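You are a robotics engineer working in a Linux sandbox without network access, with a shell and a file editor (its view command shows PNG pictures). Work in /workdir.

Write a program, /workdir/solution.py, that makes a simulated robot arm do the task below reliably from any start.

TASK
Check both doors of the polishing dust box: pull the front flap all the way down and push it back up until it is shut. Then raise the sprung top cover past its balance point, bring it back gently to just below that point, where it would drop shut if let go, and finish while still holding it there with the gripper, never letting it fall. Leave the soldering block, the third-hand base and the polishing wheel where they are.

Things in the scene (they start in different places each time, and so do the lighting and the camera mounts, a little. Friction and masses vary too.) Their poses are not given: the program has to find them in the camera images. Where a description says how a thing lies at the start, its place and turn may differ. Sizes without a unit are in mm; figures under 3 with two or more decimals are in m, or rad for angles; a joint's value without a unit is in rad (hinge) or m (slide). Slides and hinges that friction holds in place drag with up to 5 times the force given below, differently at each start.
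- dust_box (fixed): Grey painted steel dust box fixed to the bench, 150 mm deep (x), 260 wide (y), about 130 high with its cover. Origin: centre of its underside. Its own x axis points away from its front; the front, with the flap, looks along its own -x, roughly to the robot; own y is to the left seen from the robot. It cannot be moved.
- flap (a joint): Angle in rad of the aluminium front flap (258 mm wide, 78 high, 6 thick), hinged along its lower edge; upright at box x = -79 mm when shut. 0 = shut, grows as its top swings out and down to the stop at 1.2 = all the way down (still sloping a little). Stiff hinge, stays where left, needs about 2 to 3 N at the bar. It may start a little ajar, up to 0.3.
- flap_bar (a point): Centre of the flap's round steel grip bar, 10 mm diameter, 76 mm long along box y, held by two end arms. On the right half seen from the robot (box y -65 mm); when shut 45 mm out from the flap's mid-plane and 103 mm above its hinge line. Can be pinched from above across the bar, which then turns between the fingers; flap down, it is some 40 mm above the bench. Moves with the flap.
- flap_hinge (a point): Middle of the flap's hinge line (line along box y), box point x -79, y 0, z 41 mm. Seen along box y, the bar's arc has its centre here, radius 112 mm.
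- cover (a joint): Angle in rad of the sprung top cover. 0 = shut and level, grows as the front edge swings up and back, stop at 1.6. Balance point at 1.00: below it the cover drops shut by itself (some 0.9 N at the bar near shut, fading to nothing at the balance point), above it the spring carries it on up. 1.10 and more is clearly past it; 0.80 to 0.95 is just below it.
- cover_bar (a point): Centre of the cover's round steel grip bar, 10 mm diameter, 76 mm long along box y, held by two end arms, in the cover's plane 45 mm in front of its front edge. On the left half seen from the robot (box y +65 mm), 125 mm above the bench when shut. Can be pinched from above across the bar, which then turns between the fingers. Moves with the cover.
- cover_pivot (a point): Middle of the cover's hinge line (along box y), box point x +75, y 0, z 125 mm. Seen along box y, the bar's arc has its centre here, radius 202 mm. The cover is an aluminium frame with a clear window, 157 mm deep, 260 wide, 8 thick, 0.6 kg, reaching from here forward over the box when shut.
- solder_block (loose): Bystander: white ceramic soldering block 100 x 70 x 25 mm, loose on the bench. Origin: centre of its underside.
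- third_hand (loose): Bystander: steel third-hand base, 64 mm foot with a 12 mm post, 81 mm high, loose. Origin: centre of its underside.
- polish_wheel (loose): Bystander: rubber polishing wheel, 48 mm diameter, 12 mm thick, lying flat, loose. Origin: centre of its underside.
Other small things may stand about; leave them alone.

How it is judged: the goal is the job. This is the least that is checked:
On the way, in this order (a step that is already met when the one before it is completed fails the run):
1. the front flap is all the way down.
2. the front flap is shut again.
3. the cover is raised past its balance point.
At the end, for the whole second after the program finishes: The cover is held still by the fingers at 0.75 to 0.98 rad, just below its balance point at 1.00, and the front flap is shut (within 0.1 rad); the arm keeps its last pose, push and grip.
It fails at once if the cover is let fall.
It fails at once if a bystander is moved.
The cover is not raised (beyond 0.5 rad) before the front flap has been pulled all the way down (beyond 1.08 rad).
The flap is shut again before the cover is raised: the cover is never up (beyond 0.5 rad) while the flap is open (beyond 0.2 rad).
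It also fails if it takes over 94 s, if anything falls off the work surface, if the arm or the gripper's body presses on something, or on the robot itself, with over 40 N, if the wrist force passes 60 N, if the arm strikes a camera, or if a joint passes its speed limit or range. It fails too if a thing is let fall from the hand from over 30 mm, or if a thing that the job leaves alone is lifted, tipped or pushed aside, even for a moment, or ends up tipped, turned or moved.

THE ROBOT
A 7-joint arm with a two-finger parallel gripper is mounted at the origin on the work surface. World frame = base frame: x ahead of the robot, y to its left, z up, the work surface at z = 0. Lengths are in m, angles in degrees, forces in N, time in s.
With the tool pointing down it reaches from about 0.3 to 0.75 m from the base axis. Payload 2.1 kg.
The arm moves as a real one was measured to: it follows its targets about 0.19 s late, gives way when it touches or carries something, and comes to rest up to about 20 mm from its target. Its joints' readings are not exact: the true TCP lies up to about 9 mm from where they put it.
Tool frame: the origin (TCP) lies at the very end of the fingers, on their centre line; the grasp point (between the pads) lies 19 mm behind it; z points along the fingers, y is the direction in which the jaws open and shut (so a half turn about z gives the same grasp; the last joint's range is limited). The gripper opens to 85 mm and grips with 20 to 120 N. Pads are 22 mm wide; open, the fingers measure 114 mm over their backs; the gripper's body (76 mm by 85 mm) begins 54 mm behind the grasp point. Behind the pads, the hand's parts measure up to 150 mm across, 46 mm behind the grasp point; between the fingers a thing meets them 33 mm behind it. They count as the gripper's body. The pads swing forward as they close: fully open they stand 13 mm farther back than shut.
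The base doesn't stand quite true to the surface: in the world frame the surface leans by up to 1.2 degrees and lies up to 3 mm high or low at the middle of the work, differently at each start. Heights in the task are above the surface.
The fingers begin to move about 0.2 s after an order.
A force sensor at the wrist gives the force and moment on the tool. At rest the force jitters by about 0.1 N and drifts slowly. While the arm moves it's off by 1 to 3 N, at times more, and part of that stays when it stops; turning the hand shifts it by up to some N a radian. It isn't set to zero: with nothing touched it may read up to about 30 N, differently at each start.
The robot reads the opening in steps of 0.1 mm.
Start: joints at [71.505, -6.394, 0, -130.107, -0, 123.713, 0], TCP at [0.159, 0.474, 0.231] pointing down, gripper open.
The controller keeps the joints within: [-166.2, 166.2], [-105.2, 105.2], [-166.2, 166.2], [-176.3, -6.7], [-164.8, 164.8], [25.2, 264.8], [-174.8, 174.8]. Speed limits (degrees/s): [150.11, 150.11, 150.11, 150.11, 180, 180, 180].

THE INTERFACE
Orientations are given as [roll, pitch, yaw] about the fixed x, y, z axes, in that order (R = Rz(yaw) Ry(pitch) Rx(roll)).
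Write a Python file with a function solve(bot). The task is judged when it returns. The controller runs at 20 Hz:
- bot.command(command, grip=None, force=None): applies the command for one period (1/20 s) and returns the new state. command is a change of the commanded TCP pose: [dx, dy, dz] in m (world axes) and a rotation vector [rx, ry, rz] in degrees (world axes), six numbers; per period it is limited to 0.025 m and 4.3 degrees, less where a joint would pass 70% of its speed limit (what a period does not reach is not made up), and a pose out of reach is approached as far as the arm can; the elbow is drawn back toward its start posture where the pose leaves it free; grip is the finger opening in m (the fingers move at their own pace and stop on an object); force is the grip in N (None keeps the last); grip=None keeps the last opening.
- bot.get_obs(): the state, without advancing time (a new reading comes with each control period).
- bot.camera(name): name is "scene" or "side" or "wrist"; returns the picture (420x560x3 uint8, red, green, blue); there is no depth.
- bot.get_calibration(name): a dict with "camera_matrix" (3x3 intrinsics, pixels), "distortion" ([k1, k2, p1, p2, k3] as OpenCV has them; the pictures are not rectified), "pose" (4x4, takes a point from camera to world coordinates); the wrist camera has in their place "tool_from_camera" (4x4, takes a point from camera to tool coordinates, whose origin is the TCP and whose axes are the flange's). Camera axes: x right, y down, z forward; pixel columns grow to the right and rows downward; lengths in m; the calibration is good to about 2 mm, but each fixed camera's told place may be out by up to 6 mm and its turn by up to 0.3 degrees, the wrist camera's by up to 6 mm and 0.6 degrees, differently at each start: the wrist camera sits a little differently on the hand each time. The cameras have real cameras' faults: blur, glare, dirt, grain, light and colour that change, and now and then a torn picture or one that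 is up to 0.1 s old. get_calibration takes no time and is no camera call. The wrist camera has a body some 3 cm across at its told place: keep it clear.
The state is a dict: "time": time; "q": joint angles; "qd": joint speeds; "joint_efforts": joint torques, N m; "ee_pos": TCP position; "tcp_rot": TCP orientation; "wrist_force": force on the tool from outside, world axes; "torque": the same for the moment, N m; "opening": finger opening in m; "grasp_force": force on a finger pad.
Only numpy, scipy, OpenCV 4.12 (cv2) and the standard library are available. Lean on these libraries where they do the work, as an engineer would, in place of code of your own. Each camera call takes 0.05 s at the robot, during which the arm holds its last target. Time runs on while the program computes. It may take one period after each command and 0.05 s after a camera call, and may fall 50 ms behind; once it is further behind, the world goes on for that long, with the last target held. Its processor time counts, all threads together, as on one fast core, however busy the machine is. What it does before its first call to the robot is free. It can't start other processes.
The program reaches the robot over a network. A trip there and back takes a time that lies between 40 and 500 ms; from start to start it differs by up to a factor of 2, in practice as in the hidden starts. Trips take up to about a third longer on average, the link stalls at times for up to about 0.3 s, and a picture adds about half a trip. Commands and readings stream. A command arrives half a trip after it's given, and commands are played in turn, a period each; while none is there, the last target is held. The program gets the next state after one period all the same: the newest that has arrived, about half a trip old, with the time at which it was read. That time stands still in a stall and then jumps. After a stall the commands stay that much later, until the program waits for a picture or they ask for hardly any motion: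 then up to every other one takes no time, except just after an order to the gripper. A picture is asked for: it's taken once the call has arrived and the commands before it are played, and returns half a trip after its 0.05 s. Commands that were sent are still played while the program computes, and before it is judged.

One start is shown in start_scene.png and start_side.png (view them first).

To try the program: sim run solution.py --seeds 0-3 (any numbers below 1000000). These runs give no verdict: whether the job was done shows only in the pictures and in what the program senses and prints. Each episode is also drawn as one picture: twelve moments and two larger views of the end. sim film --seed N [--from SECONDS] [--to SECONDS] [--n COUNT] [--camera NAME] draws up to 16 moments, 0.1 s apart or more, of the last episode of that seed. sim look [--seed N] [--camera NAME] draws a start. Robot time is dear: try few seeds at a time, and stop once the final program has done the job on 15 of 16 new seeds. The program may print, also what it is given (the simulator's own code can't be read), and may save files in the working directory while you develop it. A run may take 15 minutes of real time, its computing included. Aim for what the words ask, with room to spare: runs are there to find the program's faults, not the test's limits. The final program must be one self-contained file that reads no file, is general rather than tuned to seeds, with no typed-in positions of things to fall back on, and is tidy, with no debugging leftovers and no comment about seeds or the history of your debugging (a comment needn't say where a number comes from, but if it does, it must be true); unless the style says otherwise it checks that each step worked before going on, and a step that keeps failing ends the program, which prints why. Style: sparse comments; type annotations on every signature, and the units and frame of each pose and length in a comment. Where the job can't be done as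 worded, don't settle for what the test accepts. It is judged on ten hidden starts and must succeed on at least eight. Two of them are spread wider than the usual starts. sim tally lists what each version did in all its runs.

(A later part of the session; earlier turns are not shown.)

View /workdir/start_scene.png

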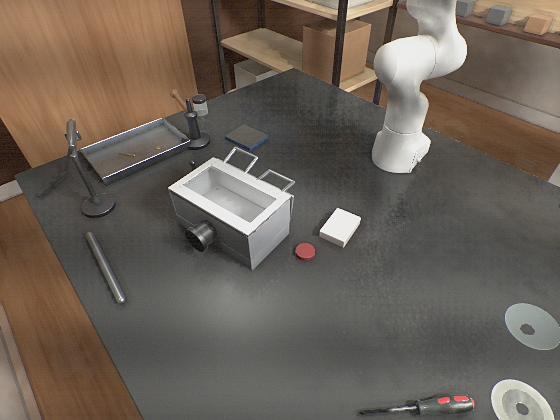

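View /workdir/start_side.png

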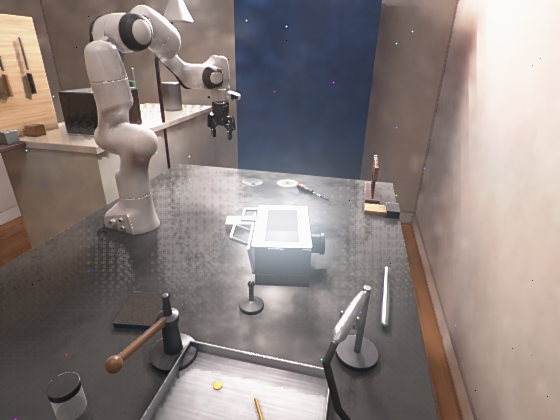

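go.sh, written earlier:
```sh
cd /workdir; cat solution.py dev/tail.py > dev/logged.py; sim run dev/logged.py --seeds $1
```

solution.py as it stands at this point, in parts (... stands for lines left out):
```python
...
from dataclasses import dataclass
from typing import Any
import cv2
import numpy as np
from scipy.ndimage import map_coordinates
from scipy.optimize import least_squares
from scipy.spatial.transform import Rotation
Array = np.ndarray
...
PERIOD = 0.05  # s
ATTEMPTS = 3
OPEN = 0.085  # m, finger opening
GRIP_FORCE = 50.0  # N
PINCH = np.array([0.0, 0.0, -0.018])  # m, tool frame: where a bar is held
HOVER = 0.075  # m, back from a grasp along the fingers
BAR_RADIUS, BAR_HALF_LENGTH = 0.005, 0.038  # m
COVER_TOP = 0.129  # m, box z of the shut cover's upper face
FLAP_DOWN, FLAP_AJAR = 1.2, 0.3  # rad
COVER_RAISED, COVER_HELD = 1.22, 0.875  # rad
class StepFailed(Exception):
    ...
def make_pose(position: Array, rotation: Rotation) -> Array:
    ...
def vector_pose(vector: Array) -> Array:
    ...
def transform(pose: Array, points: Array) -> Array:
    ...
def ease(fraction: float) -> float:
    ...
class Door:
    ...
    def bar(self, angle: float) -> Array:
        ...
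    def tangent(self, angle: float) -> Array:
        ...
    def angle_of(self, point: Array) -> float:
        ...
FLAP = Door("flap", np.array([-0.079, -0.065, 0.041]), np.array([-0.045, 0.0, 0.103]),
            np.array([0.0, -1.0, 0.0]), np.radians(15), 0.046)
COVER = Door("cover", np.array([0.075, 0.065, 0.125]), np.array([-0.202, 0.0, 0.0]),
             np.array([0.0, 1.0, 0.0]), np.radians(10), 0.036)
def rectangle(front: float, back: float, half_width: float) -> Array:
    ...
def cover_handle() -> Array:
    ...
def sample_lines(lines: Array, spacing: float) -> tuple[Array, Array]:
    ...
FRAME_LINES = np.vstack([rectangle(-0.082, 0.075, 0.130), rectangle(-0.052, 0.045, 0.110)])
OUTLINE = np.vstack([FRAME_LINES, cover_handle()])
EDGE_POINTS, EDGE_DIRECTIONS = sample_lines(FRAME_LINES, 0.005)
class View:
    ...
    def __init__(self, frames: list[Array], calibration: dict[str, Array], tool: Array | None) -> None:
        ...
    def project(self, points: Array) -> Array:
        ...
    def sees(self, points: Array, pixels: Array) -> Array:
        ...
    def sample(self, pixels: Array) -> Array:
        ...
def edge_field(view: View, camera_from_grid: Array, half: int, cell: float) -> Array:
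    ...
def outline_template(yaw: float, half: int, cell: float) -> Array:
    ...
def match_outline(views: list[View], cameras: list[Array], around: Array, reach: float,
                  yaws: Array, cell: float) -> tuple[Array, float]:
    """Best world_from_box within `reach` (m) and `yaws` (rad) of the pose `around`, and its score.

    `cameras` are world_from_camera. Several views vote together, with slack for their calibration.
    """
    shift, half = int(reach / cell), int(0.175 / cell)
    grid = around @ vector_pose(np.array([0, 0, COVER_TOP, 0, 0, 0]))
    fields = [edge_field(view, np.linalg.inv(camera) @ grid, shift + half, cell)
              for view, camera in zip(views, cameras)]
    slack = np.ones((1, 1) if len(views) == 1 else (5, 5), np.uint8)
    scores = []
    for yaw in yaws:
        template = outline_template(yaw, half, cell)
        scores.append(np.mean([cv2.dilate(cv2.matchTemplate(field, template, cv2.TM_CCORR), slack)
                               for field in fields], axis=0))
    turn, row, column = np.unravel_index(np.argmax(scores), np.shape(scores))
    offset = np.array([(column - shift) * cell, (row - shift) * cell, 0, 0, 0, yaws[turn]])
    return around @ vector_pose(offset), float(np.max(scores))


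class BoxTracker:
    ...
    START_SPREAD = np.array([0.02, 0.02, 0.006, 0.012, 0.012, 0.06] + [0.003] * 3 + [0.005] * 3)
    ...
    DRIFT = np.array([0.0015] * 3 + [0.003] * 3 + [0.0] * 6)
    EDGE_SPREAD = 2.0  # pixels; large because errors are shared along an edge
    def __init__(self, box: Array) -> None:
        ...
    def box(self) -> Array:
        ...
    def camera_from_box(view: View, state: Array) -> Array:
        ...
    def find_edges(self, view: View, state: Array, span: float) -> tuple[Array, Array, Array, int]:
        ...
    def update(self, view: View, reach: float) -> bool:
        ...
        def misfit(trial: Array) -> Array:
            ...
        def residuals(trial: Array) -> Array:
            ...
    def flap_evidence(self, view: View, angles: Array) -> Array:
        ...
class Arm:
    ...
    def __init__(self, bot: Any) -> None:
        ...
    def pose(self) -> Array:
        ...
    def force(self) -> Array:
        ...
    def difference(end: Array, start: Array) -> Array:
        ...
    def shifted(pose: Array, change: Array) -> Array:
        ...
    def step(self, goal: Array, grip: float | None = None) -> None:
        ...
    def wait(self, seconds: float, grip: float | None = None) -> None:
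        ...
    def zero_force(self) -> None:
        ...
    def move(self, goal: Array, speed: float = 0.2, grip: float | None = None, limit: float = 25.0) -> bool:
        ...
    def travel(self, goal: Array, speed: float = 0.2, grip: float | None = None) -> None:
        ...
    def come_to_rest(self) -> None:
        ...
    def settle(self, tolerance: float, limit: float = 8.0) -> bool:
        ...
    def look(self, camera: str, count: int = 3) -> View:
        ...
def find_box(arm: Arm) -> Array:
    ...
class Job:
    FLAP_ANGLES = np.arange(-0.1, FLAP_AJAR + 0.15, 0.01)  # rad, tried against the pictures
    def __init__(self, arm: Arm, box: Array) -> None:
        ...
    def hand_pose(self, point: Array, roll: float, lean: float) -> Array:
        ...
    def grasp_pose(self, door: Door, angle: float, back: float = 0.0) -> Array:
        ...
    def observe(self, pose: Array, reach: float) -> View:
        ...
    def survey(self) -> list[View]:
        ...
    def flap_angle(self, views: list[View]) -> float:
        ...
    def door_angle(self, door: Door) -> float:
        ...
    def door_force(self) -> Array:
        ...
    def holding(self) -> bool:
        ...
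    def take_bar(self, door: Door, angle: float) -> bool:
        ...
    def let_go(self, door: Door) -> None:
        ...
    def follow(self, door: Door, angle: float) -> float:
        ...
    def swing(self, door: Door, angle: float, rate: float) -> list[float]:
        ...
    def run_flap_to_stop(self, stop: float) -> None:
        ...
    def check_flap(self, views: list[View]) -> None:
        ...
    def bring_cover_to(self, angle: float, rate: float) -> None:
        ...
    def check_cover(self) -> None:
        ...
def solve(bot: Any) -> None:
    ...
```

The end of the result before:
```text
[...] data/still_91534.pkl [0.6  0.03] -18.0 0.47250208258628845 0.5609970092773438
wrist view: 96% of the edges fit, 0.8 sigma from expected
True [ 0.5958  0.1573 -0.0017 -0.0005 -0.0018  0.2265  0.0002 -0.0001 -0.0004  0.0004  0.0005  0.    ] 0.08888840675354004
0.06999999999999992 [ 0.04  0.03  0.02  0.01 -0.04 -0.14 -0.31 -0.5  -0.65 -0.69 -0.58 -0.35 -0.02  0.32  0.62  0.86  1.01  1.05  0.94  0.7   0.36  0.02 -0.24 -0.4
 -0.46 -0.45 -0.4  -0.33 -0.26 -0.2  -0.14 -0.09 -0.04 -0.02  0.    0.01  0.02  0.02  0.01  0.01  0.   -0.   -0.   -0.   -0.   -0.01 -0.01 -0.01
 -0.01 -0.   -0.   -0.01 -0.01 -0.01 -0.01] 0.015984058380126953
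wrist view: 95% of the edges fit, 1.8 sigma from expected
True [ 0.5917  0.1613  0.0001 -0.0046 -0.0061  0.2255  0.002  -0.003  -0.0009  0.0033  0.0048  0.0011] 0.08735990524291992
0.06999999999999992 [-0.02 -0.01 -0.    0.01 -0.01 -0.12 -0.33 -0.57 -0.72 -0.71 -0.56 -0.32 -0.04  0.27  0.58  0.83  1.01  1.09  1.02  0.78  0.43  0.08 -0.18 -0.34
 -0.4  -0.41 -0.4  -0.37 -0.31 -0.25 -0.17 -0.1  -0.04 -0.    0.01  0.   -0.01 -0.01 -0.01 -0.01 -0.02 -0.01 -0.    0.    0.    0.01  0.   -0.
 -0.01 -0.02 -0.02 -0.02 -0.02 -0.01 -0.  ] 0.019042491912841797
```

```bash
cd /workdir; python3 - <<'EOF'
s=open('solution.py').read()
old=s[s.index("    slack = np.ones((1, 1)"):s.index("    turn, row, column")]
new='''    scores = []
    for yaw in yaws:
        template = outline_template(yaw, half, cell)
        votes = [cv2.matchTemplate(field, template, cv2.TM_CCORR) for field in fields]
        if len(votes) > 1:
            votes = [cv2.blur(cv2.dilate(vote, np.ones((5, 5), np.uint8)), (3, 3)) for vote in votes]
        scores.append(np.mean(votes, axis=0))
'''
open('solution.py','w').write(s.replace(old,new))
EOF
time sh dev/go.sh 1
```

```text
seed 1: ran (62.9 s, 0.92 s of it while the program computed)
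  peaks (forces smoothed over 0.04 s; joint_speed as a share of its limit): {'wrist_N': 22.95, 'joint_speed': 0.55}
  printed:
      1.0 box at [0.59 0.17] m, score 0.66
      5.2 wrist view: 88% of the edges fit, 0.8 sigma from expected
      8.5 wrist view: 98% of the edges fit, 1.2 sigma from expected
      8.5 flap seen at 0.08 rad, evidence 2.08
     10.7 wrist view: 100% of the edges fit, 4.0 sigma from expected
     10.8 flap seen at 0.07 rad, evidence 3.07
     16.3 flap: fingers at 8.5 mm
     23.6 flap stopped at 1.22 rad under 18.7 N (drag 10.2 N)
     34.0 flap stopped at -0.00 rad under 16.9 N (drag 11.7 N)
     41.1 wrist view: 99% of the edges fit, 1.4 sigma from expected
     41.1 flap seen at -0.00 rad, evidence 1.09
     43.2 wrist view: 95% of the edges fit, 2.2 sigma from expected
     48.3 cover: fingers at 8.5 mm
     55.2 cover at 1.21 rad
     59.8 cover at 0.89 rad
     60.8 done: holding the cover just below its balance point
    key 89325
seed 1 drawn, picture: /workdir/pics/film_16_1.png
1 run

real	1m49.741s
user	0m0.032s
sys	0m0.019s
```

View /workdir/pics/film_16_1.png

```bash
cd /workdir; cat > dev/plot.py <<'EOF'
import sys,pickle; sys.path.insert(0,'.')
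from solution import *
np.set_printoptions(precision=1,suppress=True,linewidth=170)
def tool(s): return make_pose(s['ee_pos'],Rotation.from_euler('xyz',s['tcp_rot'],degrees=True))
r=pickle.load(open(f'data/run_{sys.argv[1]}.pkl','rb'))
t0,t1,st=float(sys.argv[2]),float(sys.argv[3]),int(sys.argv[4])
for c,g,s,j in r['log'][::st]:
    if j is None or not t0<=s['time']<=t1: continue
    a,give,z,goal,trim,x=j;B=vector_pose(x[:6]);p=transform(np.linalg.solve(B,tool(s)),PINCH)
    d=FLAP if p[1]<0 else COVER;am=d.angle_of(p);f=(s['wrist_force']-z)@B[:3,:3];t=d.tangent(am);rad=(d.bar(am)-d.hinge)/np.linalg.norm(d.lever)
    e=Arm.difference(tool(s),goal)
    print(f"{s['time']:5.1f} cmd {a:5.2f} m {am:5.2f} dr {(p-d.bar(am))@rad*1e3:5.1f} dy {(p-d.bar(am))[1]*1e3:5.1f} Ft {f@t:5.1f} Fr {f@rad:5.1f} Fy {f[1]:5.1f} op {s['opening']*1e3:4.1f} gf {s['grasp_force']:4.0f}",'err',e[:3]@B[:3,:3]*1e3,np.degrees(e[3:]@B[:3,:3]),'give',give*1e3,'trim',trim[:3]*1e3)
EOF
python3 dev/plot.py 89325 10.8 61 8
```

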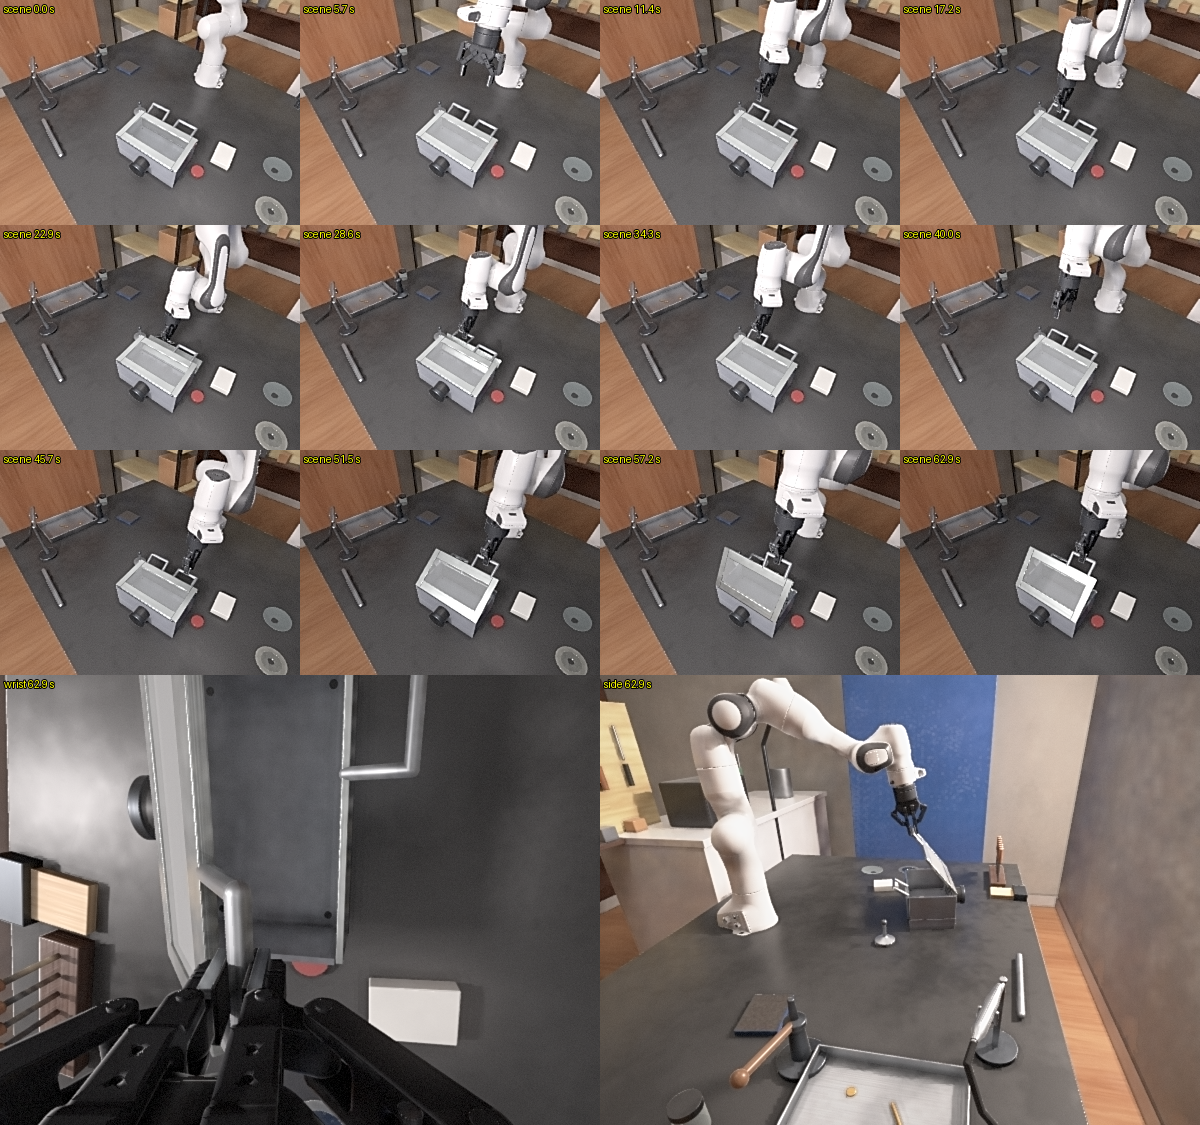

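```text
 11.1 cmd  0.00 m -0.02 dr  73.2 dy  -5.7 Ft  -0.2 Fr   0.4 Fy   0.2 op 83.6 gf    0 err [-5.5 -2.4 13.4] [-0.1  1.4 -0.4] give [0. 0. 0.] trim [0. 0. 0.]
 11.5 cmd  0.00 m  0.01 dr  50.9 dy  -1.1 Ft   0.1 Fr  -0.1 Fy   0.1 op 46.1 gf    0 err [-5.8 -1.1 15.5] [ 0.1  0.9 -0.3] give [0. 0. 0.] trim [0. 0. 0.]
 11.9 cmd  0.00 m  0.05 dr  32.9 dy   0.4 Ft  -0.0 Fr  -0.1 Fy   0.1 op 46.1 gf    0 err [-3.7  0.4 -3.3] [ 0.   1.4 -0.4] give [0. 0. 0.] trim [0. 0. 0.]
 12.3 cmd  0.00 m  0.04 dr  33.2 dy   0.0 Ft  -0.3 Fr   0.2 Fy   0.1 op 46.1 gf    0 err [-2.8  0.  -2.6] [ 0.   1.2 -0.4] give [0. 0. 0.] trim [1.8 0.4 1.6]
 12.7 cmd  0.00 m  0.02 dr  33.7 dy  -0.0 Ft  -0.2 Fr   0.5 Fy   0.4 op 46.1 gf    0 err [-0.  -0.  -0.7] [ 0.   0.6 -0.2] give [0. 0. 0.] trim [2.4 0.5 2.3]
 13.1 cmd  0.00 m  0.01 dr  34.0 dy  -0.0 Ft  -0.0 Fr  -0.2 Fy   0.1 op 46.1 gf    0 err [-1.1 -0.   7.3] [ 0.1  0.3 -0.1] give [0. 0. 0.] trim [2.4 0.5 2.3]
 13.5 cmd  0.00 m  0.02 dr  24.3 dy   0.4 Ft  -0.1 Fr   0.0 Fy  -0.1 op 46.1 gf    0 err [-3.2  0.5 17.2] [ 0.2  0.  -0.1] give [0. 0. 0.] trim [2.4 0.5 2.3]
 13.9 cmd  0.00 m  0.07 dr   5.2 dy   0.7 Ft   0.3 Fr  -0.7 Fy  -0.4 op 46.1 gf    0 err [-2.7  0.7  4.5] [ 0.2  0.2 -0. ] give [0. 0. 0.] trim [2.4 0.5 2.3]
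 14.3 cmd  0.00 m  0.09 dr   1.3 dy   0.6 Ft  -0.2 Fr  -0.3 Fy   0.1 op 46.1 gf    0 err [-2.6  0.6  0.1] [ 0.1  0.3 -0.1] give [0. 0. 0.] trim [2.8 0.5 2.3]
 14.7 cmd  0.00 m  0.09 dr   1.3 dy   0.5 Ft  -0.1 Fr  -0.4 Fy  -0.0 op 46.1 gf    0 err [-2.2  0.5  0.3] [ 0.1  0.2 -0. ] give [0. 0. 0.] trim [4.2 0.5 2.2]
 15.1 cmd  0.00 m  0.08 dr   1.4 dy   0.3 Ft   0.0 Fr  -0.2 Fy  -0.4 op 46.1 gf    0 err [-1.6  0.3  0.8] [ 0.1  0.  -0. ] give [0. 0. 0.] trim [4.9 0.5 2.1]
 15.5 cmd  0.00 m  0.08 dr   1.5 dy   0.2 Ft   0.1 Fr  -0.2 Fy  -0.0 op 45.5 gf    0 err [-1.4  0.2  0.9] [ 0.1 -0.  -0. ] give [0. 0. 0.] trim [4.9 0.5 2.1]
 15.9 cmd  0.00 m  0.08 dr   1.6 dy   0.2 Ft   1.5 Fr   3.5 Fy   0.3 op  8.5 gf   52 err [-2.2  0.3  0.6] [0.  0.  0.1] give [0. 0. 0.] trim [4.9 0.5 2.1]
 16.3 cmd  0.00 m  0.08 dr   1.6 dy   0.2 Ft   1.7 Fr   3.1 Fy   0.2 op  8.5 gf   52 err [-2.2  0.3  0.6] [0.  0.  0.1] give [0. 0. 0.] trim [4.9 0.5 2.1]
 16.7 cmd  0.09 m  0.08 dr   1.6 dy   0.2 Ft   1.8 Fr   2.7 Fy   0.3 op  8.5 gf   52 err [-0.3  0.2  1.4] [0.  0.  0.1] give [-0.1  0.   0.3] trim [4.9 0.5 2.1]
 17.1 cmd  0.17 m  0.09 dr   1.6 dy   0.2 Ft   0.6 Fr   2.5 Fy   0.2 op  8.5 gf   52 err [6.9 0.2 5.3] [0.  0.  0.2] give [-0.2  0.   0.5] trim [4.9 0.5 2.1]
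 17.5 cmd  0.30 m  0.09 dr   1.5 dy   0.3 Ft  -2.2 Fr   7.1 Fy   0.5 op  8.5 gf   52 err [18.   0.2 12. ] [ 0.  -0.5  0.2] give [-0.9  0.1  1.7] trim [4.9 0.5 2.1]
 17.9 cmd  0.45 m  0.11 dr   1.5 dy   0.6 Ft  -5.9 Fr   6.9 Fy   0.7 op  8.5 gf   52 err [29.3  0.3 20.8] [ 0.  -1.9  0.2] give [-1.8  0.3  3.3] trim [4.9 0.5 2.1]
 18.3 cmd  0.61 m  0.19 dr   1.6 dy   0.9 Ft  -8.2 Fr   8.5 Fy   1.0 op  8.5 gf   53 err [34.   0.4 28.9] [ 0.  -2.9  0.2] give [-3.   0.5  5.2] trim [4.9 0.5 2.1]
 18.7 cmd  0.77 m  0.27 dr   1.8 dy   1.2 Ft -10.6 Fr  12.3 Fy   2.0 op  8.5 gf   53 err [37.2  0.3 37.3] [-0.  -4.1  0.2] give [-4.9  1.1  7.8] trim [4.9 0.5 2.1]
 19.1 cmd  0.92 m  0.40 dr   1.5 dy   1.6 Ft -10.5 Fr   7.6 Fy   1.5 op  8.5 gf   53 err [33.7  0.1 40.9] [ 0.1 -4.4  0.2] give [-6.6  1.7  9.8] trim [4.9 0.5 2.1]
 19.5 cmd  1.05 m  0.59 dr   1.1 dy   2.0 Ft -10.3 Fr   7.5 Fy   0.3 op  8.5 gf   55 err [25.1  0.4 36. ] [ 0.4 -3.8  0.2] give [-8.5  1.8 11.2] trim [4.9 0.5 2.1]
 19.9 cmd  1.13 m  0.73 dr   0.8 dy   2.1 Ft -10.0 Fr   2.7 Fy  -0.1 op  8.5 gf   55 err [20.1  0.3 30.6] [ 0.5 -3.6  0.3] give [-9.8  2.  12. ] trim [4.9 0.5 2.1]
 20.3 cmd  1.16 m  0.82 dr   0.6 dy   2.0 Ft  -9.8 Fr   2.6 Fy  -0.3 op  8.5 gf   56 err [17.   0.1 24.9] [ 0.2 -3.6  0.3] give [-10.1   1.9  12.1] trim [4.9 0.5 2.1]
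 20.7 cmd  1.20 m  0.85 dr   0.6 dy   1.9 Ft -10.7 Fr   3.0 Fy  -0.4 op  8.5 gf   56 err [15.8  0.1 26.5] [ 0.2 -3.4  0.3] give [-10.3   1.9  12.2] trim [4.9 0.5 2.1]
 21.1 cmd  1.25 m  0.90 dr   0.5 dy   1.9 Ft -10.1 Fr   2.9 Fy  -0.0 op  8.5 gf   57 err [14.3  0.  26.3] [ 0.1 -3.3  0.3] give [-10.7   1.9  12.3] trim [4.9 0.5 2.1]
 21.5 cmd  1.30 m  0.96 dr   0.4 dy   1.9 Ft -10.3 Fr   3.3 Fy   0.5 op  8.5 gf   57 err [12.6  0.1 25.2] [-0.  -3.   0.2] give [-11.    1.9  12.4] trim [4.9 0.5 2.1]
 21.9 cmd  1.35 m  1.02 dr   0.4 dy   2.0 Ft -10.2 Fr   2.7 Fy   1.4 op  8.5 gf   57 err [10.9  0.  23.9] [-0.2 -2.7  0.5] give [-11.3   2.   12.4] trim [4.9 0.5 2.1]
 22.3 cmd  1.40 m  1.09 dr   0.5 dy   2.2 Ft -10.3 Fr   3.6 Fy   1.6 op  8.5 gf   58 err [ 9.1  0.1 21.2] [-0.1 -2.2  1. ] give [-11.8   2.2  12.5] trim [4.9 0.5 2.1]
 22.7 cmd  1.44 m  1.16 dr   0.6 dy   2.5 Ft -10.2 Fr   4.2 Fy   0.4 op  8.5 gf   59 err [ 8.2  0.1 19.1] [-0.  -1.8  1. ] give [-12.7   2.5  12.5] trim [4.9 0.5 2.1]
 23.1 cmd  1.49 m  1.20 dr   0.8 dy   2.7 Ft  -9.9 Fr   3.9 Fy   1.2 op  8.5 gf   59 err [ 7.3  0.2 18.7] [-0.  -1.7  1. ] give [-13.5   2.6  12.5] trim [4.9 0.5 2.1]
 23.5 cmd  1.54 m  1.22 dr   0.9 dy   2.8 Ft -18.7 Fr   7.3 Fy   2.5 op  8.5 gf   60 err [ 6.8 -0.1 21.7] [-0.1 -1.9  1. ] give [-14.9   3.1  12.4] trim [4.9 0.5 2.1]
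 23.9 cmd  1.50 m  1.22 dr   1.0 dy   2.9 Ft -21.1 Fr   7.5 Fy   2.2 op  8.5 gf   61 err [10.  -0.8 19.3] [-0.3 -2.2  1. ] give [-17.2   3.8  12.2] trim [4.9 0.5 2.1]
 24.3 cmd  1.46 m  1.22 dr   1.1 dy   3.1 Ft -18.3 Fr   5.2 Fy   1.6 op  8.5 gf   60 err [13.8 -1.3 14.4] [-0.3 -2.4  0.9] give [-19.2   4.4  12.1] trim [4.9 0.5 2.1]
 24.7 cmd  1.41 m  1.22 dr   1.1 dy   3.2 Ft -11.6 Fr   2.0 Fy   0.7 op  8.5 gf   59 err [16.1 -1.4  9.3] [-0.1 -2.4  0.9] give [-20.    4.6  12.1] trim [4.9 0.5 2.1]
 25.1 cmd  1.36 m  1.22 dr   1.1 dy   3.3 Ft  -6.1 Fr  -0.4 Fy  -0.2 op  8.5 gf   59 err [17.4 -1.3  4.2] [-0.1 -2.4  0.9] give [-20.    4.6  12.1] trim [4.9 0.5 2.1]
 25.5 cmd  1.33 m  1.22 dr   1.1 dy   3.3 Ft  -0.4 Fr  -2.3 Fy  -1.3 op  8.5 gf   58 err [18.1 -1.2  0.9] [ 0.  -2.4  0.8] give [-19.9   4.6  12.1] trim [4.9 0.5 2.1]
 25.9 cmd  1.27 m  1.22 dr   1.1 dy   3.4 Ft   2.2 Fr  -3.2 Fy  -1.0 op  8.5 gf   58 err [18.7 -1.  -4.9] [ 0.1 -2.5  0.8] give [-19.6   4.5  12.1] trim [4.9 0.5 2.1]
 26.3 cmd  1.17 m  1.20 dr   1.1 dy   3.3 Ft   5.6 Fr  -4.4 Fy  -1.1 op  8.5 gf   57 err [ 18.4  -0.8 -13.5] [ 0.5 -2.1  0.8] give [-18.6   4.3  12.1] trim [4.9 0.5 2.1]
 26.7 cmd  1.04 m  1.11 dr   0.9 dy   3.4 Ft   8.9 Fr  -6.5 Fy  -4.9 op  8.5 gf   57 err [ 16.8   0.  -17.8] [ 1.5 -1.8  0.7] give [-17.4   3.7  12.2] trim [4.9 0.5 2.1]
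 27.1 cmd  0.89 m  0.97 dr   0.5 dy   2.6 Ft  12.3 Fr -17.5 Fy  -3.2 op  8.5 gf   56 err [ 13.1   0.8 -17.4] [ 2.1 -2.2  0.4] give [-13.5   2.3  11.7] trim [4.9 0.5 2.1]
 27.5 cmd  0.73 m  0.89 dr   0.3 dy   2.1 Ft  12.4 Fr -16.5 Fy  -3.7 op  8.5 gf   55 err [  3.2   1.7 -24.9] [ 2.2 -1.4  0.5] give [-7.5  1.  10.3] trim [4.9 0.5 2.1]
 27.9 cmd  0.56 m  0.80 dr   0.2 dy   1.7 Ft  12.5 Fr -14.2 Fy  -1.8 op  8.5 gf   55 err [ -8.1   2.4 -30.3] [ 2.2 -0.4  1.1] give [-2.3 -0.   8.6] trim [4.9 0.5 2.1]
 28.3 cmd  0.40 m  0.72 dr   0.1 dy   1.4 Ft  11.9 Fr  -9.1 Fy  -1.3 op  8.5 gf   55 err [-19.8   2.6 -35.5] [2.1 0.8 1.1] give [ 1.2 -0.5  7.2] trim [4.9 0.5 2.1]
 28.7 cmd  0.26 m  0.65 dr  -0.0 dy   1.1 Ft  11.8 Fr  -2.2 Fy   0.0 op  8.5 gf   55 err [-29.4   2.4 -38.1] [1.8 2.1 1.1] give [ 2.6 -0.7  6.5] trim [4.9 0.5 2.1]
 29.1 cmd  0.15 m  0.57 dr  -0.1 dy   0.8 Ft  11.5 Fr   2.8 Fy   0.1 op  8.5 gf   55 err [-35.6   2.  -38.5] [1.5 2.9 1.1] give [ 2.6 -0.7  6.5] trim [4.9 0.5 2.1]
 29.5 cmd  0.08 m  0.48 dr  -0.0 dy   0.5 Ft  11.1 Fr   8.2 Fy   0.6 op  8.5 gf   55 err [-36.6   1.5 -35.1] [1.1 3.4 1.1] give [ 1.7 -0.5  7.1] trim [4.9 0.5 2.1]
 29.9 cmd  0.05 m  0.40 dr   0.1 dy   0.4 Ft  11.1 Fr   8.0 Fy   1.1 op  8.5 gf   55 err [-32.3   1.1 -31.5] [0.9 3.3 1.1] give [-0.1 -0.3  8.7] trim [4.9 0.5 2.1]
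 30.3 cmd  0.00 m  0.35 dr   0.3 dy   0.3 Ft  10.9 Fr   5.7 Fy   1.3 op  8.5 gf   54 err [-31.3   0.8 -31. ] [0.9 3.1 1.1] give [-1.5 -0.1 10.1] trim [4.9 0.5 2.1]
 30.7 cmd -0.05 m  0.29 dr   0.4 dy   0.3 Ft  11.0 Fr   3.8 Fy   0.6 op  8.5 gf   53 err [-31.    0.5 -29.8] [0.8 2.9 1. ] give [-2.2  0.1 10.9] trim [4.9 0.5 2.1]
 31.1 cmd -0.09 m  0.23 dr   0.7 dy   0.2 Ft  10.9 Fr  -3.3 Fy   0.1 op  8.5 gf   52 err [-30.5   0.3 -27.3] [0.7 2.5 1. ] give [-2.3  0.2 11. ] trim [4.9 0.5 2.1]
 31.5 cmd -0.14 m  0.19 dr   0.8 dy   0.1 Ft  11.0 Fr  -1.3 Fy   0.2 op  8.5 gf   52 err [-31.6   0.2 -25.6] [0.6 2.5 1. ] give [-2.2  0.2 10.9] trim [4.9 0.5 2.1]
 31.9 cmd -0.19 m  0.13 dr   0.9 dy   0.0 Ft  11.0 Fr   1.7 Fy   0.9 op  8.5 gf   52 err [-32.    0.1 -23.7] [0.5 2.4 1. ] give [-2.2  0.2 10.9] trim [4.9 0.5 2.1]
 32.3 cmd -0.24 m  0.08 dr   1.1 dy  -0.1 Ft  10.8 Fr   2.6 Fy   0.5 op  8.5 gf   52 err [-32.3  -0.  -21.9] [0.5 2.3 1. ] give [-2.3  0.2 11. ] trim [4.9 0.5 2.1]
 32.7 cmd -0.29 m  0.04 dr   1.2 dy  -0.2 Ft  11.6 Fr   2.4 Fy   0.1 op  8.5 gf   52 err [-33.4  -0.2 -20.7] [0.5 2.4 1. ] give [-2.4  0.2 11.2] trim [4.9 0.5 2.1]
 33.1 cmd -0.33 m -0.00 dr   1.4 dy  -0.3 Ft  12.4 Fr   0.4 Fy   0.2 op  8.5 gf   51 err [-34.   -0.3 -19.4] [0.5 2.4 1. ] give [-2.6  0.3 11.6] trim [4.9 0.5 2.1]
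 33.5 cmd -0.38 m -0.00 dr   1.3 dy  -0.4 Ft  14.8 Fr   5.3 Fy   0.3 op  8.5 gf   52 err [-39.1  -0.5 -20.5] [0.5 2.9 1. ] give [-3.   0.3 12.5] trim [4.9 0.5 2.1]
 33.9 cmd -0.43 m -0.00 dr   1.3 dy  -0.4 Ft  16.9 Fr   6.8 Fy   0.2 op  8.5 gf   52 err [-44.   -0.6 -21.9] [0.5 3.4 1. ] give [-3.6  0.4 13.9] trim [4.9 0.5 2.1]
 34.3 cmd -0.39 m -0.01 dr   1.3 dy  -0.5 Ft  18.6 Fr   7.8 Fy   0.1 op  8.5 gf   52 err [-40.5  -0.7 -23.7] [0.6 3.9 1. ] give [-4.4  0.5 15.8] trim [4.9 0.5 2.1]
 34.7 cmd -0.35 m -0.01 dr   1.3 dy  -0.5 Ft  17.7 Fr   6.1 Fy  -0.1 op  8.5 gf   52 err [-34.4  -0.7 -25.4] [0.6 4.  1. ] give [-5.2  0.5 17.6] trim [4.9 0.5 2.1]
 35.1 cmd -0.30 m -0.00 dr   1.4 dy  -0.5 Ft  16.9 Fr   4.7 Fy   0.2 op  8.5 gf   52 err [-28.5  -0.7 -26.3] [0.6 4.  1. ] give [-5.7  0.5 18.9] trim [4.9 0.5 2.1]
 35.5 cmd -0.25 m -0.00 dr   1.3 dy  -0.5 Ft  15.3 Fr   4.6 Fy   0.1 op  8.5 gf   52 err [-22.8  -0.8 -26.6] [0.7 4.  0.9] give [-6.1  0.6 19.8] trim [4.9 0.5 2.1]
 35.9 cmd -0.20 m -0.00 dr   1.4 dy  -0.5 Ft  12.1 Fr   0.3 Fy   0.2 op  8.5 gf   51 err [-17.5  -0.8 -26. ] [0.7 4.  0.9] give [-6.3  0.6 20. ] trim [4.9 0.5 2.1]
 36.3 cmd -0.15 m -0.00 dr   1.4 dy  -0.4 Ft   9.3 Fr  -3.0 Fy   0.2 op  8.5 gf   51 err [-12.4  -0.7 -24.8] [0.7 4.  0.9] give [-6.2  0.6 19.9] trim [4.9 0.5 2.1]
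 36.7 cmd -0.11 m -0.00 dr   1.4 dy  -0.3 Ft   7.0 Fr  -4.6 Fy  -0.1 op  8.5 gf   51 err [ -7.4  -0.7 -22.8] [0.6 3.6 0.9] give [-5.9  0.6 19.3] trim [4.9 0.5 2.1]
 37.1 cmd -0.06 m  0.00 dr   1.4 dy  -0.3 Ft   4.7 Fr  -5.6 Fy   0.2 op  8.5 gf   51 err [ -2.7  -0.7 -20. ] [0.6 3.  0.9] give [-5.4  0.6 18.1] trim [4.9 0.5 2.1]
 37.5 cmd -0.05 m  0.00 dr   1.3 dy  -0.2 Ft   2.8 Fr  -6.3 Fy   0.4 op  8.5 gf   51 err [ -1.6  -0.6 -19.2] [0.5 2.5 1. ] give [-5.4  0.6 18. ] trim [4.9 0.5 2.1]
 37.9 cmd -0.05 m -0.10 dr  12.6 dy  -1.4 Ft  -0.3 Fr   0.5 Fy   0.2 op 45.9 gf    0 err [ 7.  -1.9 -4.1] [0.2 0.1 0.9] give [-5.4  0.6 18. ] trim [4.9 0.5 2.1]
 38.3 cmd -0.05 m -0.11 dr  14.1 dy  -1.4 Ft  -0.1 Fr  -0.0 Fy   0.0 op 46.1 gf    0 err [ 9.2 -1.9 -8.6] [ 0.2 -0.1  0.9] give [-5.4  0.6 18. ] trim [4.9 0.5 2.1]
 38.7 cmd -0.05 m -0.13 dr  18.1 dy  -1.6 Ft   0.0 Fr  -0.1 Fy   0.1 op 46.1 gf    0 err [ 20.2  -2.1 -38.9] [ 0.2 -0.6  0.9] give [-5.4  0.6 18. ] trim [4.9 0.5 2.1]
 39.1 cmd -0.05 m -0.15 dr  54.2 dy  -1.3 Ft  -0.2 Fr   0.0 Fy   0.4 op 46.1 gf    0 err [ 21.6  -1.8 -32.8] [ 0.3 -1.   0.9] give [-5.4  0.6 18. ] trim [4.9 0.5 2.1]
 39.5 cmd -0.05 m -0.15 dr  86.7 dy  -1.1 Ft   0.0 Fr   0.4 Fy   0.5 op 46.1 gf    0 err [17.2 -1.3 -7.6] [ 0.3 -1.3  1.1] give [-5.4  0.6 18. ] trim [4.9 0.5 2.1]
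 39.9 cmd -0.05 m -0.14 dr  91.5 dy  -1.7 Ft   0.3 Fr  -0.2 Fy   0.1 op 79.9 gf    0 err [17.9 -1.5 -7.9] [ 0.3 -1.2  1.1] give [-5.4  0.6 18. ] trim [4.9 0.5 2.1]
 40.3 cmd -0.05 m -0.13 dr  98.9 dy  -2.1 Ft   0.0 Fr   0.2 Fy   0.1 op 85.0 gf    0 err [13.  -1.9 -1.5] [ 0.3 -1.3  1.1] give [-5.4  0.6 18. ] trim [4.9 0.5 2.1]
 41.5 cmd -0.05 m -0.11 dr  99.3 dy   0.8 Ft  -0.1 Fr   1.1 Fy  -1.1 op 85.0 gf    0 err [  9.1 -50.8   8.6] [ 0.3 -3.2  1. ] give [-5.4  0.6 18. ] trim [4.9 0.5 2.1]
 41.9 cmd -0.05 m  0.45 dr  43.5 dy -58.1 Ft   0.1 Fr   0.3 Fy  -1.2 op 85.0 gf    0 err [ -1.4 -57.9  13.2] [ 0.5 -4.2  0.9] give [-5.4  0.6 18. ] trim [4.9 0.5 2.1]
 42.3 cmd -0.05 m  0.40 dr  33.5 dy   2.3 Ft   0.4 Fr  -0.4 Fy   0.2 op 85.0 gf    0 err [ 2.3  2.6 -1.5] [ 0.7 -1.8  1.3] give [-5.4  0.6 18. ] trim [4.9 0.5 2.1]
 43.5 cmd -0.05 m  0.39 dr  31.7 dy  -2.9 Ft  -0.1 Fr   0.2 Fy   0.1 op 85.0 gf    0 err [ 3.2 -1.1  3.9] [ 0.6 -1.7  1.2] give [-5.4  0.6 18. ] trim [4.9 0.5 2.1]
 43.9 cmd -0.05 m  0.34 dr  29.7 dy  -4.0 Ft   0.0 Fr   0.4 Fy  -0.4 op 38.3 gf    0 err [-5.7 -3.3 23.5] [ 0.2 -0.8  1.1] give [-5.4  0.6 18. ] trim [4.9 0.5 2.1]
 44.3 cmd -0.05 m  0.21 dr  14.9 dy  -3.5 Ft  -0.5 Fr   0.2 Fy   0.5 op 36.0 gf    0 err [-3.7 -3.4 11.7] [ 0.2 -0.3  1.1] give [-5.4  0.6 18. ] trim [4.9 0.5 2.1]
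 44.7 cmd -0.05 m  0.16 dr  10.7 dy  -3.1 Ft  -0.5 Fr  -0.0 Fy  -0.1 op 36.0 gf    0 err [-2.  -3.  -1.5] [0.2 0.  1.1] give [-5.4  0.6 18. ] trim [4.9 0.5 2.1]
 45.1 cmd -0.05 m  0.16 dr   9.9 dy  -2.5 Ft  -0.1 Fr   0.2 Fy  -0.2 op 36.0 gf    0 err [-1.  -2.4 -0.5] [ 0.2 -0.1  0.9] give [-5.4  0.6 18. ] trim [5.3 2.  2.5]
 45.5 cmd -0.05 m  0.17 dr   9.4 dy  -0.9 Ft  -0.1 Fr   0.1 Fy  -0.1 op 36.0 gf    0 err [-0.3 -0.8  0.4] [ 0.1 -0.3  0.5] give [-5.4  0.6 18. ] trim [5.4 2.5 2.6]
 45.9 cmd -0.05 m  0.16 dr   9.3 dy  -1.1 Ft  -0.2 Fr   0.6 Fy  -0.1 op 36.0 gf    0 err [-2.5 -1.  11.9] [ 0.1 -0.2  0.4] give [-5.4  0.6 18. ] trim [5.4 2.5 2.6]
 46.3 cmd -0.05 m  0.09 dr   4.5 dy  -1.3 Ft   0.1 Fr   0.2 Fy   0.2 op 36.0 gf    0 err [-3.  -1.3 15.3] [ 0.  -0.2  0.3] give [-5.4  0.6 18. ] trim [5.4 2.5 2.6]
 46.7 cmd -0.05 m  0.01 dr   1.9 dy  -1.5 Ft  -0.4 Fr  -0.1 Fy   0.1 op 36.0 gf    0 err [-1.9 -1.5  1.4] [0.  0.  0.3] give [-5.4  0.6 18. ] trim [5.4 2.5 2.6]
 47.1 cmd -0.05 m  0.00 dr   0.8 dy  -1.1 Ft  -0.0 Fr   0.1 Fy   0.1 op 36.0 gf    0 err [-0.8 -1.1  1. ] [ 0.  -0.   0.3] give [-5.4  0.6 18. ] trim [5.4 2.5 2.6]
 47.5 cmd -0.05 m  0.00 dr   0.8 dy  -1.2 Ft  -0.1 Fr   0.0 Fy  -0.1 op 30.0 gf    0 err [-0.8 -1.1  1. ] [ 0.  -0.   0.3] give [-5.4  0.6 18. ] trim [5.4 2.5 2.6]
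 47.9 cmd -0.05 m  0.00 dr   2.2 dy  -1.1 Ft   4.8 Fr   6.6 Fy  -1.2 op  8.5 gf   54 err [-2.2 -1.1  0.4] [-0.1  0.2  0.4] give [-5.4  0.6 18. ] trim [5.4 2.5 2.6]
 48.3 cmd -0.05 m  0.00 dr   2.2 dy  -1.2 Ft   4.8 Fr   6.5 Fy  -1.1 op  8.5 gf   54 err [-2.2 -1.2  0.3] [-0.1  0.2  0.4] give [-5.4  0.6 18. ] trim [5.4 2.5 2.6]
 48.7 cmd  0.02 m  0.00 dr   2.2 dy  -1.1 Ft   4.9 Fr   6.4 Fy  -1.1 op  8.5 gf   54 err [-0.7 -0.9 -2.5] [-0.1  0.2  0.4] give [-1.8 -0.3  0. ] trim [5.4 2.5 2.6]
 49.1 cmd  0.07 m  0.00 dr   2.1 dy  -1.1 Ft   2.0 Fr   6.3 Fy  -1.3 op  8.5 gf   54 err [  0.8  -0.5 -11.7] [-0.1  0.1  0.4] give [-3.5 -0.7  0. ] trim [5.4 2.5 2.6]
 49.5 cmd  0.15 m  0.02 dr   2.1 dy  -1.2 Ft  -2.2 Fr   2.7 Fy  -0.3 op  8.5 gf   53 err [  0.6  -0.3 -23.2] [-0.1  0.   0.4] give [-4.6 -0.9  0. ] trim [5.4 2.5 2.6]
 49.9 cmd  0.25 m  0.09 dr   1.9 dy  -1.5 Ft  -3.4 Fr   0.8 Fy   0.4 op  8.5 gf   53 err [ -1.8  -0.7 -27.5] [-0.4 -0.1  0.3] give [-4.6 -0.9  0. ] trim [5.4 2.5 2.6]
 50.3 cmd  0.36 m  0.19 dr   1.6 dy  -1.9 Ft  -3.5 Fr   2.6 Fy   0.6 op  8.5 gf   52 err [ -5.5  -1.2 -30.9] [-0.7  0.2  0.2] give [-4.6 -0.9  0. ] trim [5.4 2.5 2.6]
 50.7 cmd  0.49 m  0.30 dr   1.3 dy  -2.3 Ft  -3.7 Fr   2.4 Fy  -0.0 op  8.5 gf   52 err [ -9.5  -1.7 -31.5] [-0.9  0.3 -0.2] give [-4.7 -0.9  0. ] trim [5.4 2.5 2.6]
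 51.1 cmd  0.62 m  0.43 dr   1.2 dy  -2.9 Ft  -3.0 Fr   4.1 Fy  -0.6 op  8.5 gf   51 err [-13.   -2.3 -28.9] [-1.   0.3 -0.6] give [-5.  -1.   0.2] trim [5.4 2.5 2.6]
 51.5 cmd  0.75 m  0.57 dr   1.3 dy  -3.5 Ft  -3.5 Fr   0.8 Fy  -1.3 op  8.5 gf   50 err [-15.2  -2.8 -25.2] [-1.   0.  -0.6] give [-5.5 -1.1  0.4] trim [5.4 2.5 2.6]
 51.9 cmd  0.87 m  0.71 dr   1.6 dy  -4.0 Ft  -2.7 Fr   0.2 Fy  -0.9 op  8.5 gf   49 err [-16.2  -3.2 -20. ] [-0.9 -0.7 -0.6] give [-5.5 -1.1  0.4] trim [5.4 2.5 2.6]
 52.3 cmd  0.99 m  0.84 dr   1.9 dy  -4.5 Ft  -2.7 Fr  -0.5 Fy  -1.6 op  8.5 gf   49 err [-16.7  -3.8 -15.5] [-0.9 -0.6 -0.7] give [-5.5 -1.1  0.4] trim [5.4 2.5 2.6]
 52.7 cmd  1.08 m  0.95 dr   2.2 dy  -4.9 Ft  -2.4 Fr   0.3 Fy  -1.7 op  8.5 gf   49 err [-16.3  -4.1 -11.7] [-1.  -0.7 -0.7] give [-5.6 -1.2  0.5] trim [5.4 2.5 2.6]
 53.1 cmd  1.16 m  1.05 dr   2.5 dy  -5.2 Ft  -2.5 Fr   2.1 Fy  -2.1 op  8.5 gf   49 err [-13.5  -4.4  -7.6] [-1.  -0.8 -0.7] give [-5.7 -1.2  0.6] trim [5.4 2.5 2.6]
 53.5 cmd  1.21 m  1.12 dr   2.8 dy  -5.5 Ft  -2.3 Fr   3.6 Fy  -2.2 op  8.4 gf   49 err [-9.4 -4.3 -4.6] [-1.1 -0.8 -0.7] give [-5.9 -1.6  1. ] trim [5.4 2.5 2.6]
 53.9 cmd  1.22 m  1.17 dr   2.9 dy  -5.6 Ft  -2.0 Fr   1.8 Fy  -2.4 op  8.4 gf   49 err [-4.4 -4.1 -2.4] [-1.1 -0.9 -0.7] give [-6.1 -1.9  1.4] trim [5.4 2.5 2.6]
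 54.3 cmd  1.22 m  1.18 dr   3.0 dy  -5.7 Ft  -2.1 Fr   2.0 Fy  -2.1 op  8.4 gf   49 err [-2.1 -4.1 -1.4] [-1.1 -0.9 -0.7] give [-6.1 -2.   1.4] trim [5.4 2.5 2.6]
 54.7 cmd  1.25 m  1.18 dr   3.0 dy  -5.7 Ft  -2.4 Fr   1.6 Fy  -2.3 op  8.4 gf   49 err [-6.7 -3.8 -3.3] [-1.1 -0.9 -0.7] give [-6.2 -2.2  1.7] trim [5.4 2.5 2.6]
 55.1 cmd  1.25 m  1.21 dr   3.1 dy  -5.8 Ft  -2.2 Fr   2.3 Fy  -2.1 op  8.4 gf   49 err [-2.1 -3.9 -1.4] [-1.  -0.9 -0.7] give [-6.2 -2.3  1.7] trim [5.4 2.5 2.6]
 55.5 cmd  1.24 m  1.21 dr   3.1 dy  -5.8 Ft  -2.1 Fr   1.9 Fy  -2.0 op  8.4 gf   49 err [-0.3 -3.7 -0.9] [-1.  -0.9 -0.7] give [-6.2 -2.4  1.8] trim [5.4 2.5 2.6]
 55.9 cmd  1.20 m  1.21 dr   3.1 dy  -5.8 Ft  -1.9 Fr   1.8 Fy  -1.9 op  8.4 gf   49 err [ 6.4 -3.5  1.3] [-1.  -0.9 -0.7] give [-6.3 -2.6  2. ] trim [5.4 2.5 2.6]
 56.3 cmd  1.15 m  1.21 dr   3.0 dy  -5.8 Ft  -1.6 Fr   4.2 Fy  -1.7 op  8.4 gf   49 err [16.7 -3.3  5.1] [-1.  -0.9 -0.7] give [-6.5 -2.9  2.4] trim [5.4 2.5 2.6]
 56.7 cmd  1.08 m  1.16 dr   3.1 dy  -5.8 Ft  -0.5 Fr   2.4 Fy  -0.5 op  8.4 gf   49 err [19.1 -3.   6.2] [-1.  -0.2 -0.6] give [-6.7 -3.2  3.1] trim [5.4 2.5 2.6]
 57.1 cmd  1.01 m  1.10 dr   3.1 dy  -5.6 Ft   0.8 Fr   2.1 Fy  -0.1 op  8.4 gf   49 err [21.2 -2.8  8.3] [-1.  -0.3 -0.4] give [-6.8 -3.2  3.3] trim [5.4 2.5 2.6]
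 57.5 cmd  0.94 m  1.05 dr   3.1 dy  -5.4 Ft   1.5 Fr   2.5 Fy   0.1 op  8.4 gf   49 err [22.6 -2.5 10.5] [-0.8 -0.8 -0.2] give [-6.8 -3.2  3.3] trim [5.4 2.5 2.6]
 57.9 cmd  0.90 m  1.00 dr   3.1 dy  -5.2 Ft   2.5 Fr   2.2 Fy   0.1 op  8.4 gf   49 err [22.5 -2.3 11.4] [-0.7 -1.2  0. ] give [-6.9 -3.2  3.4] trim [5.4 2.5 2.6]
 58.3 cmd  0.88 m  0.96 dr   3.3 dy  -5.1 Ft   2.2 Fr   1.6 Fy   0.3 op  8.4 gf   49 err [19.  -2.1  9.8] [-0.7 -1.3  0.2] give [-7.  -3.2  3.5] trim [5.4 2.5 2.6]
 58.7 cmd  0.88 m  0.94 dr   3.3 dy  -5.0 Ft   2.4 Fr   1.8 Fy   0.1 op  8.4 gf   49 err [16.3 -2.1  7.7] [-0.7 -1.3  0.2] give [-7.  -3.2  3.5] trim [5.4 2.5 2.6]
 59.1 cmd  0.84 m  0.94 dr   3.3 dy  -5.0 Ft   2.3 Fr   2.2 Fy   0.2 op  8.4 gf   49 err [20.9 -2.  11.6] [-0.7 -1.3  0.3] give [-7.  -3.2  3.5] trim [5.4 2.5 2.6]
 59.5 cmd  0.82 m  0.90 dr   3.1 dy  -4.9 Ft   2.2 Fr   1.7 Fy   0.6 op  8.4 gf   50 err [18.  -1.9  9.7] [-0.7 -1.2  0.4] give [-7.  -3.2  3.6] trim [5.4 2.5 2.6]
 59.9 cmd  0.82 m  0.89 dr   3.1 dy  -4.8 Ft   2.1 Fr   1.9 Fy   0.5 op  8.4 gf   50 err [15.7 -1.8  7.8] [-0.6 -1.2  0.4] give [-7.  -3.2  3.6] trim [5.4 2.5 2.6]
 60.3 cmd  0.82 m  0.89 dr   3.1 dy  -4.8 Ft   2.2 Fr   1.9 Fy   0.5 op  8.4 gf   50 err [15.7 -1.8  7.8] [-0.6 -1.2  0.4] give [-7.  -3.2  3.6] trim [5.4 2.5 2.6]
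 60.7 cmd  0.82 m  0.89 dr   3.1 dy  -4.8 Ft   2.2 Fr   1.9 Fy   0.5 op  8.4 gf   50 err [15.7 -1.8  7.8] [-0.6 -1.2  0.4] give [-7.  -3.2  3.6] trim [5.4 2.5 2.6]
```

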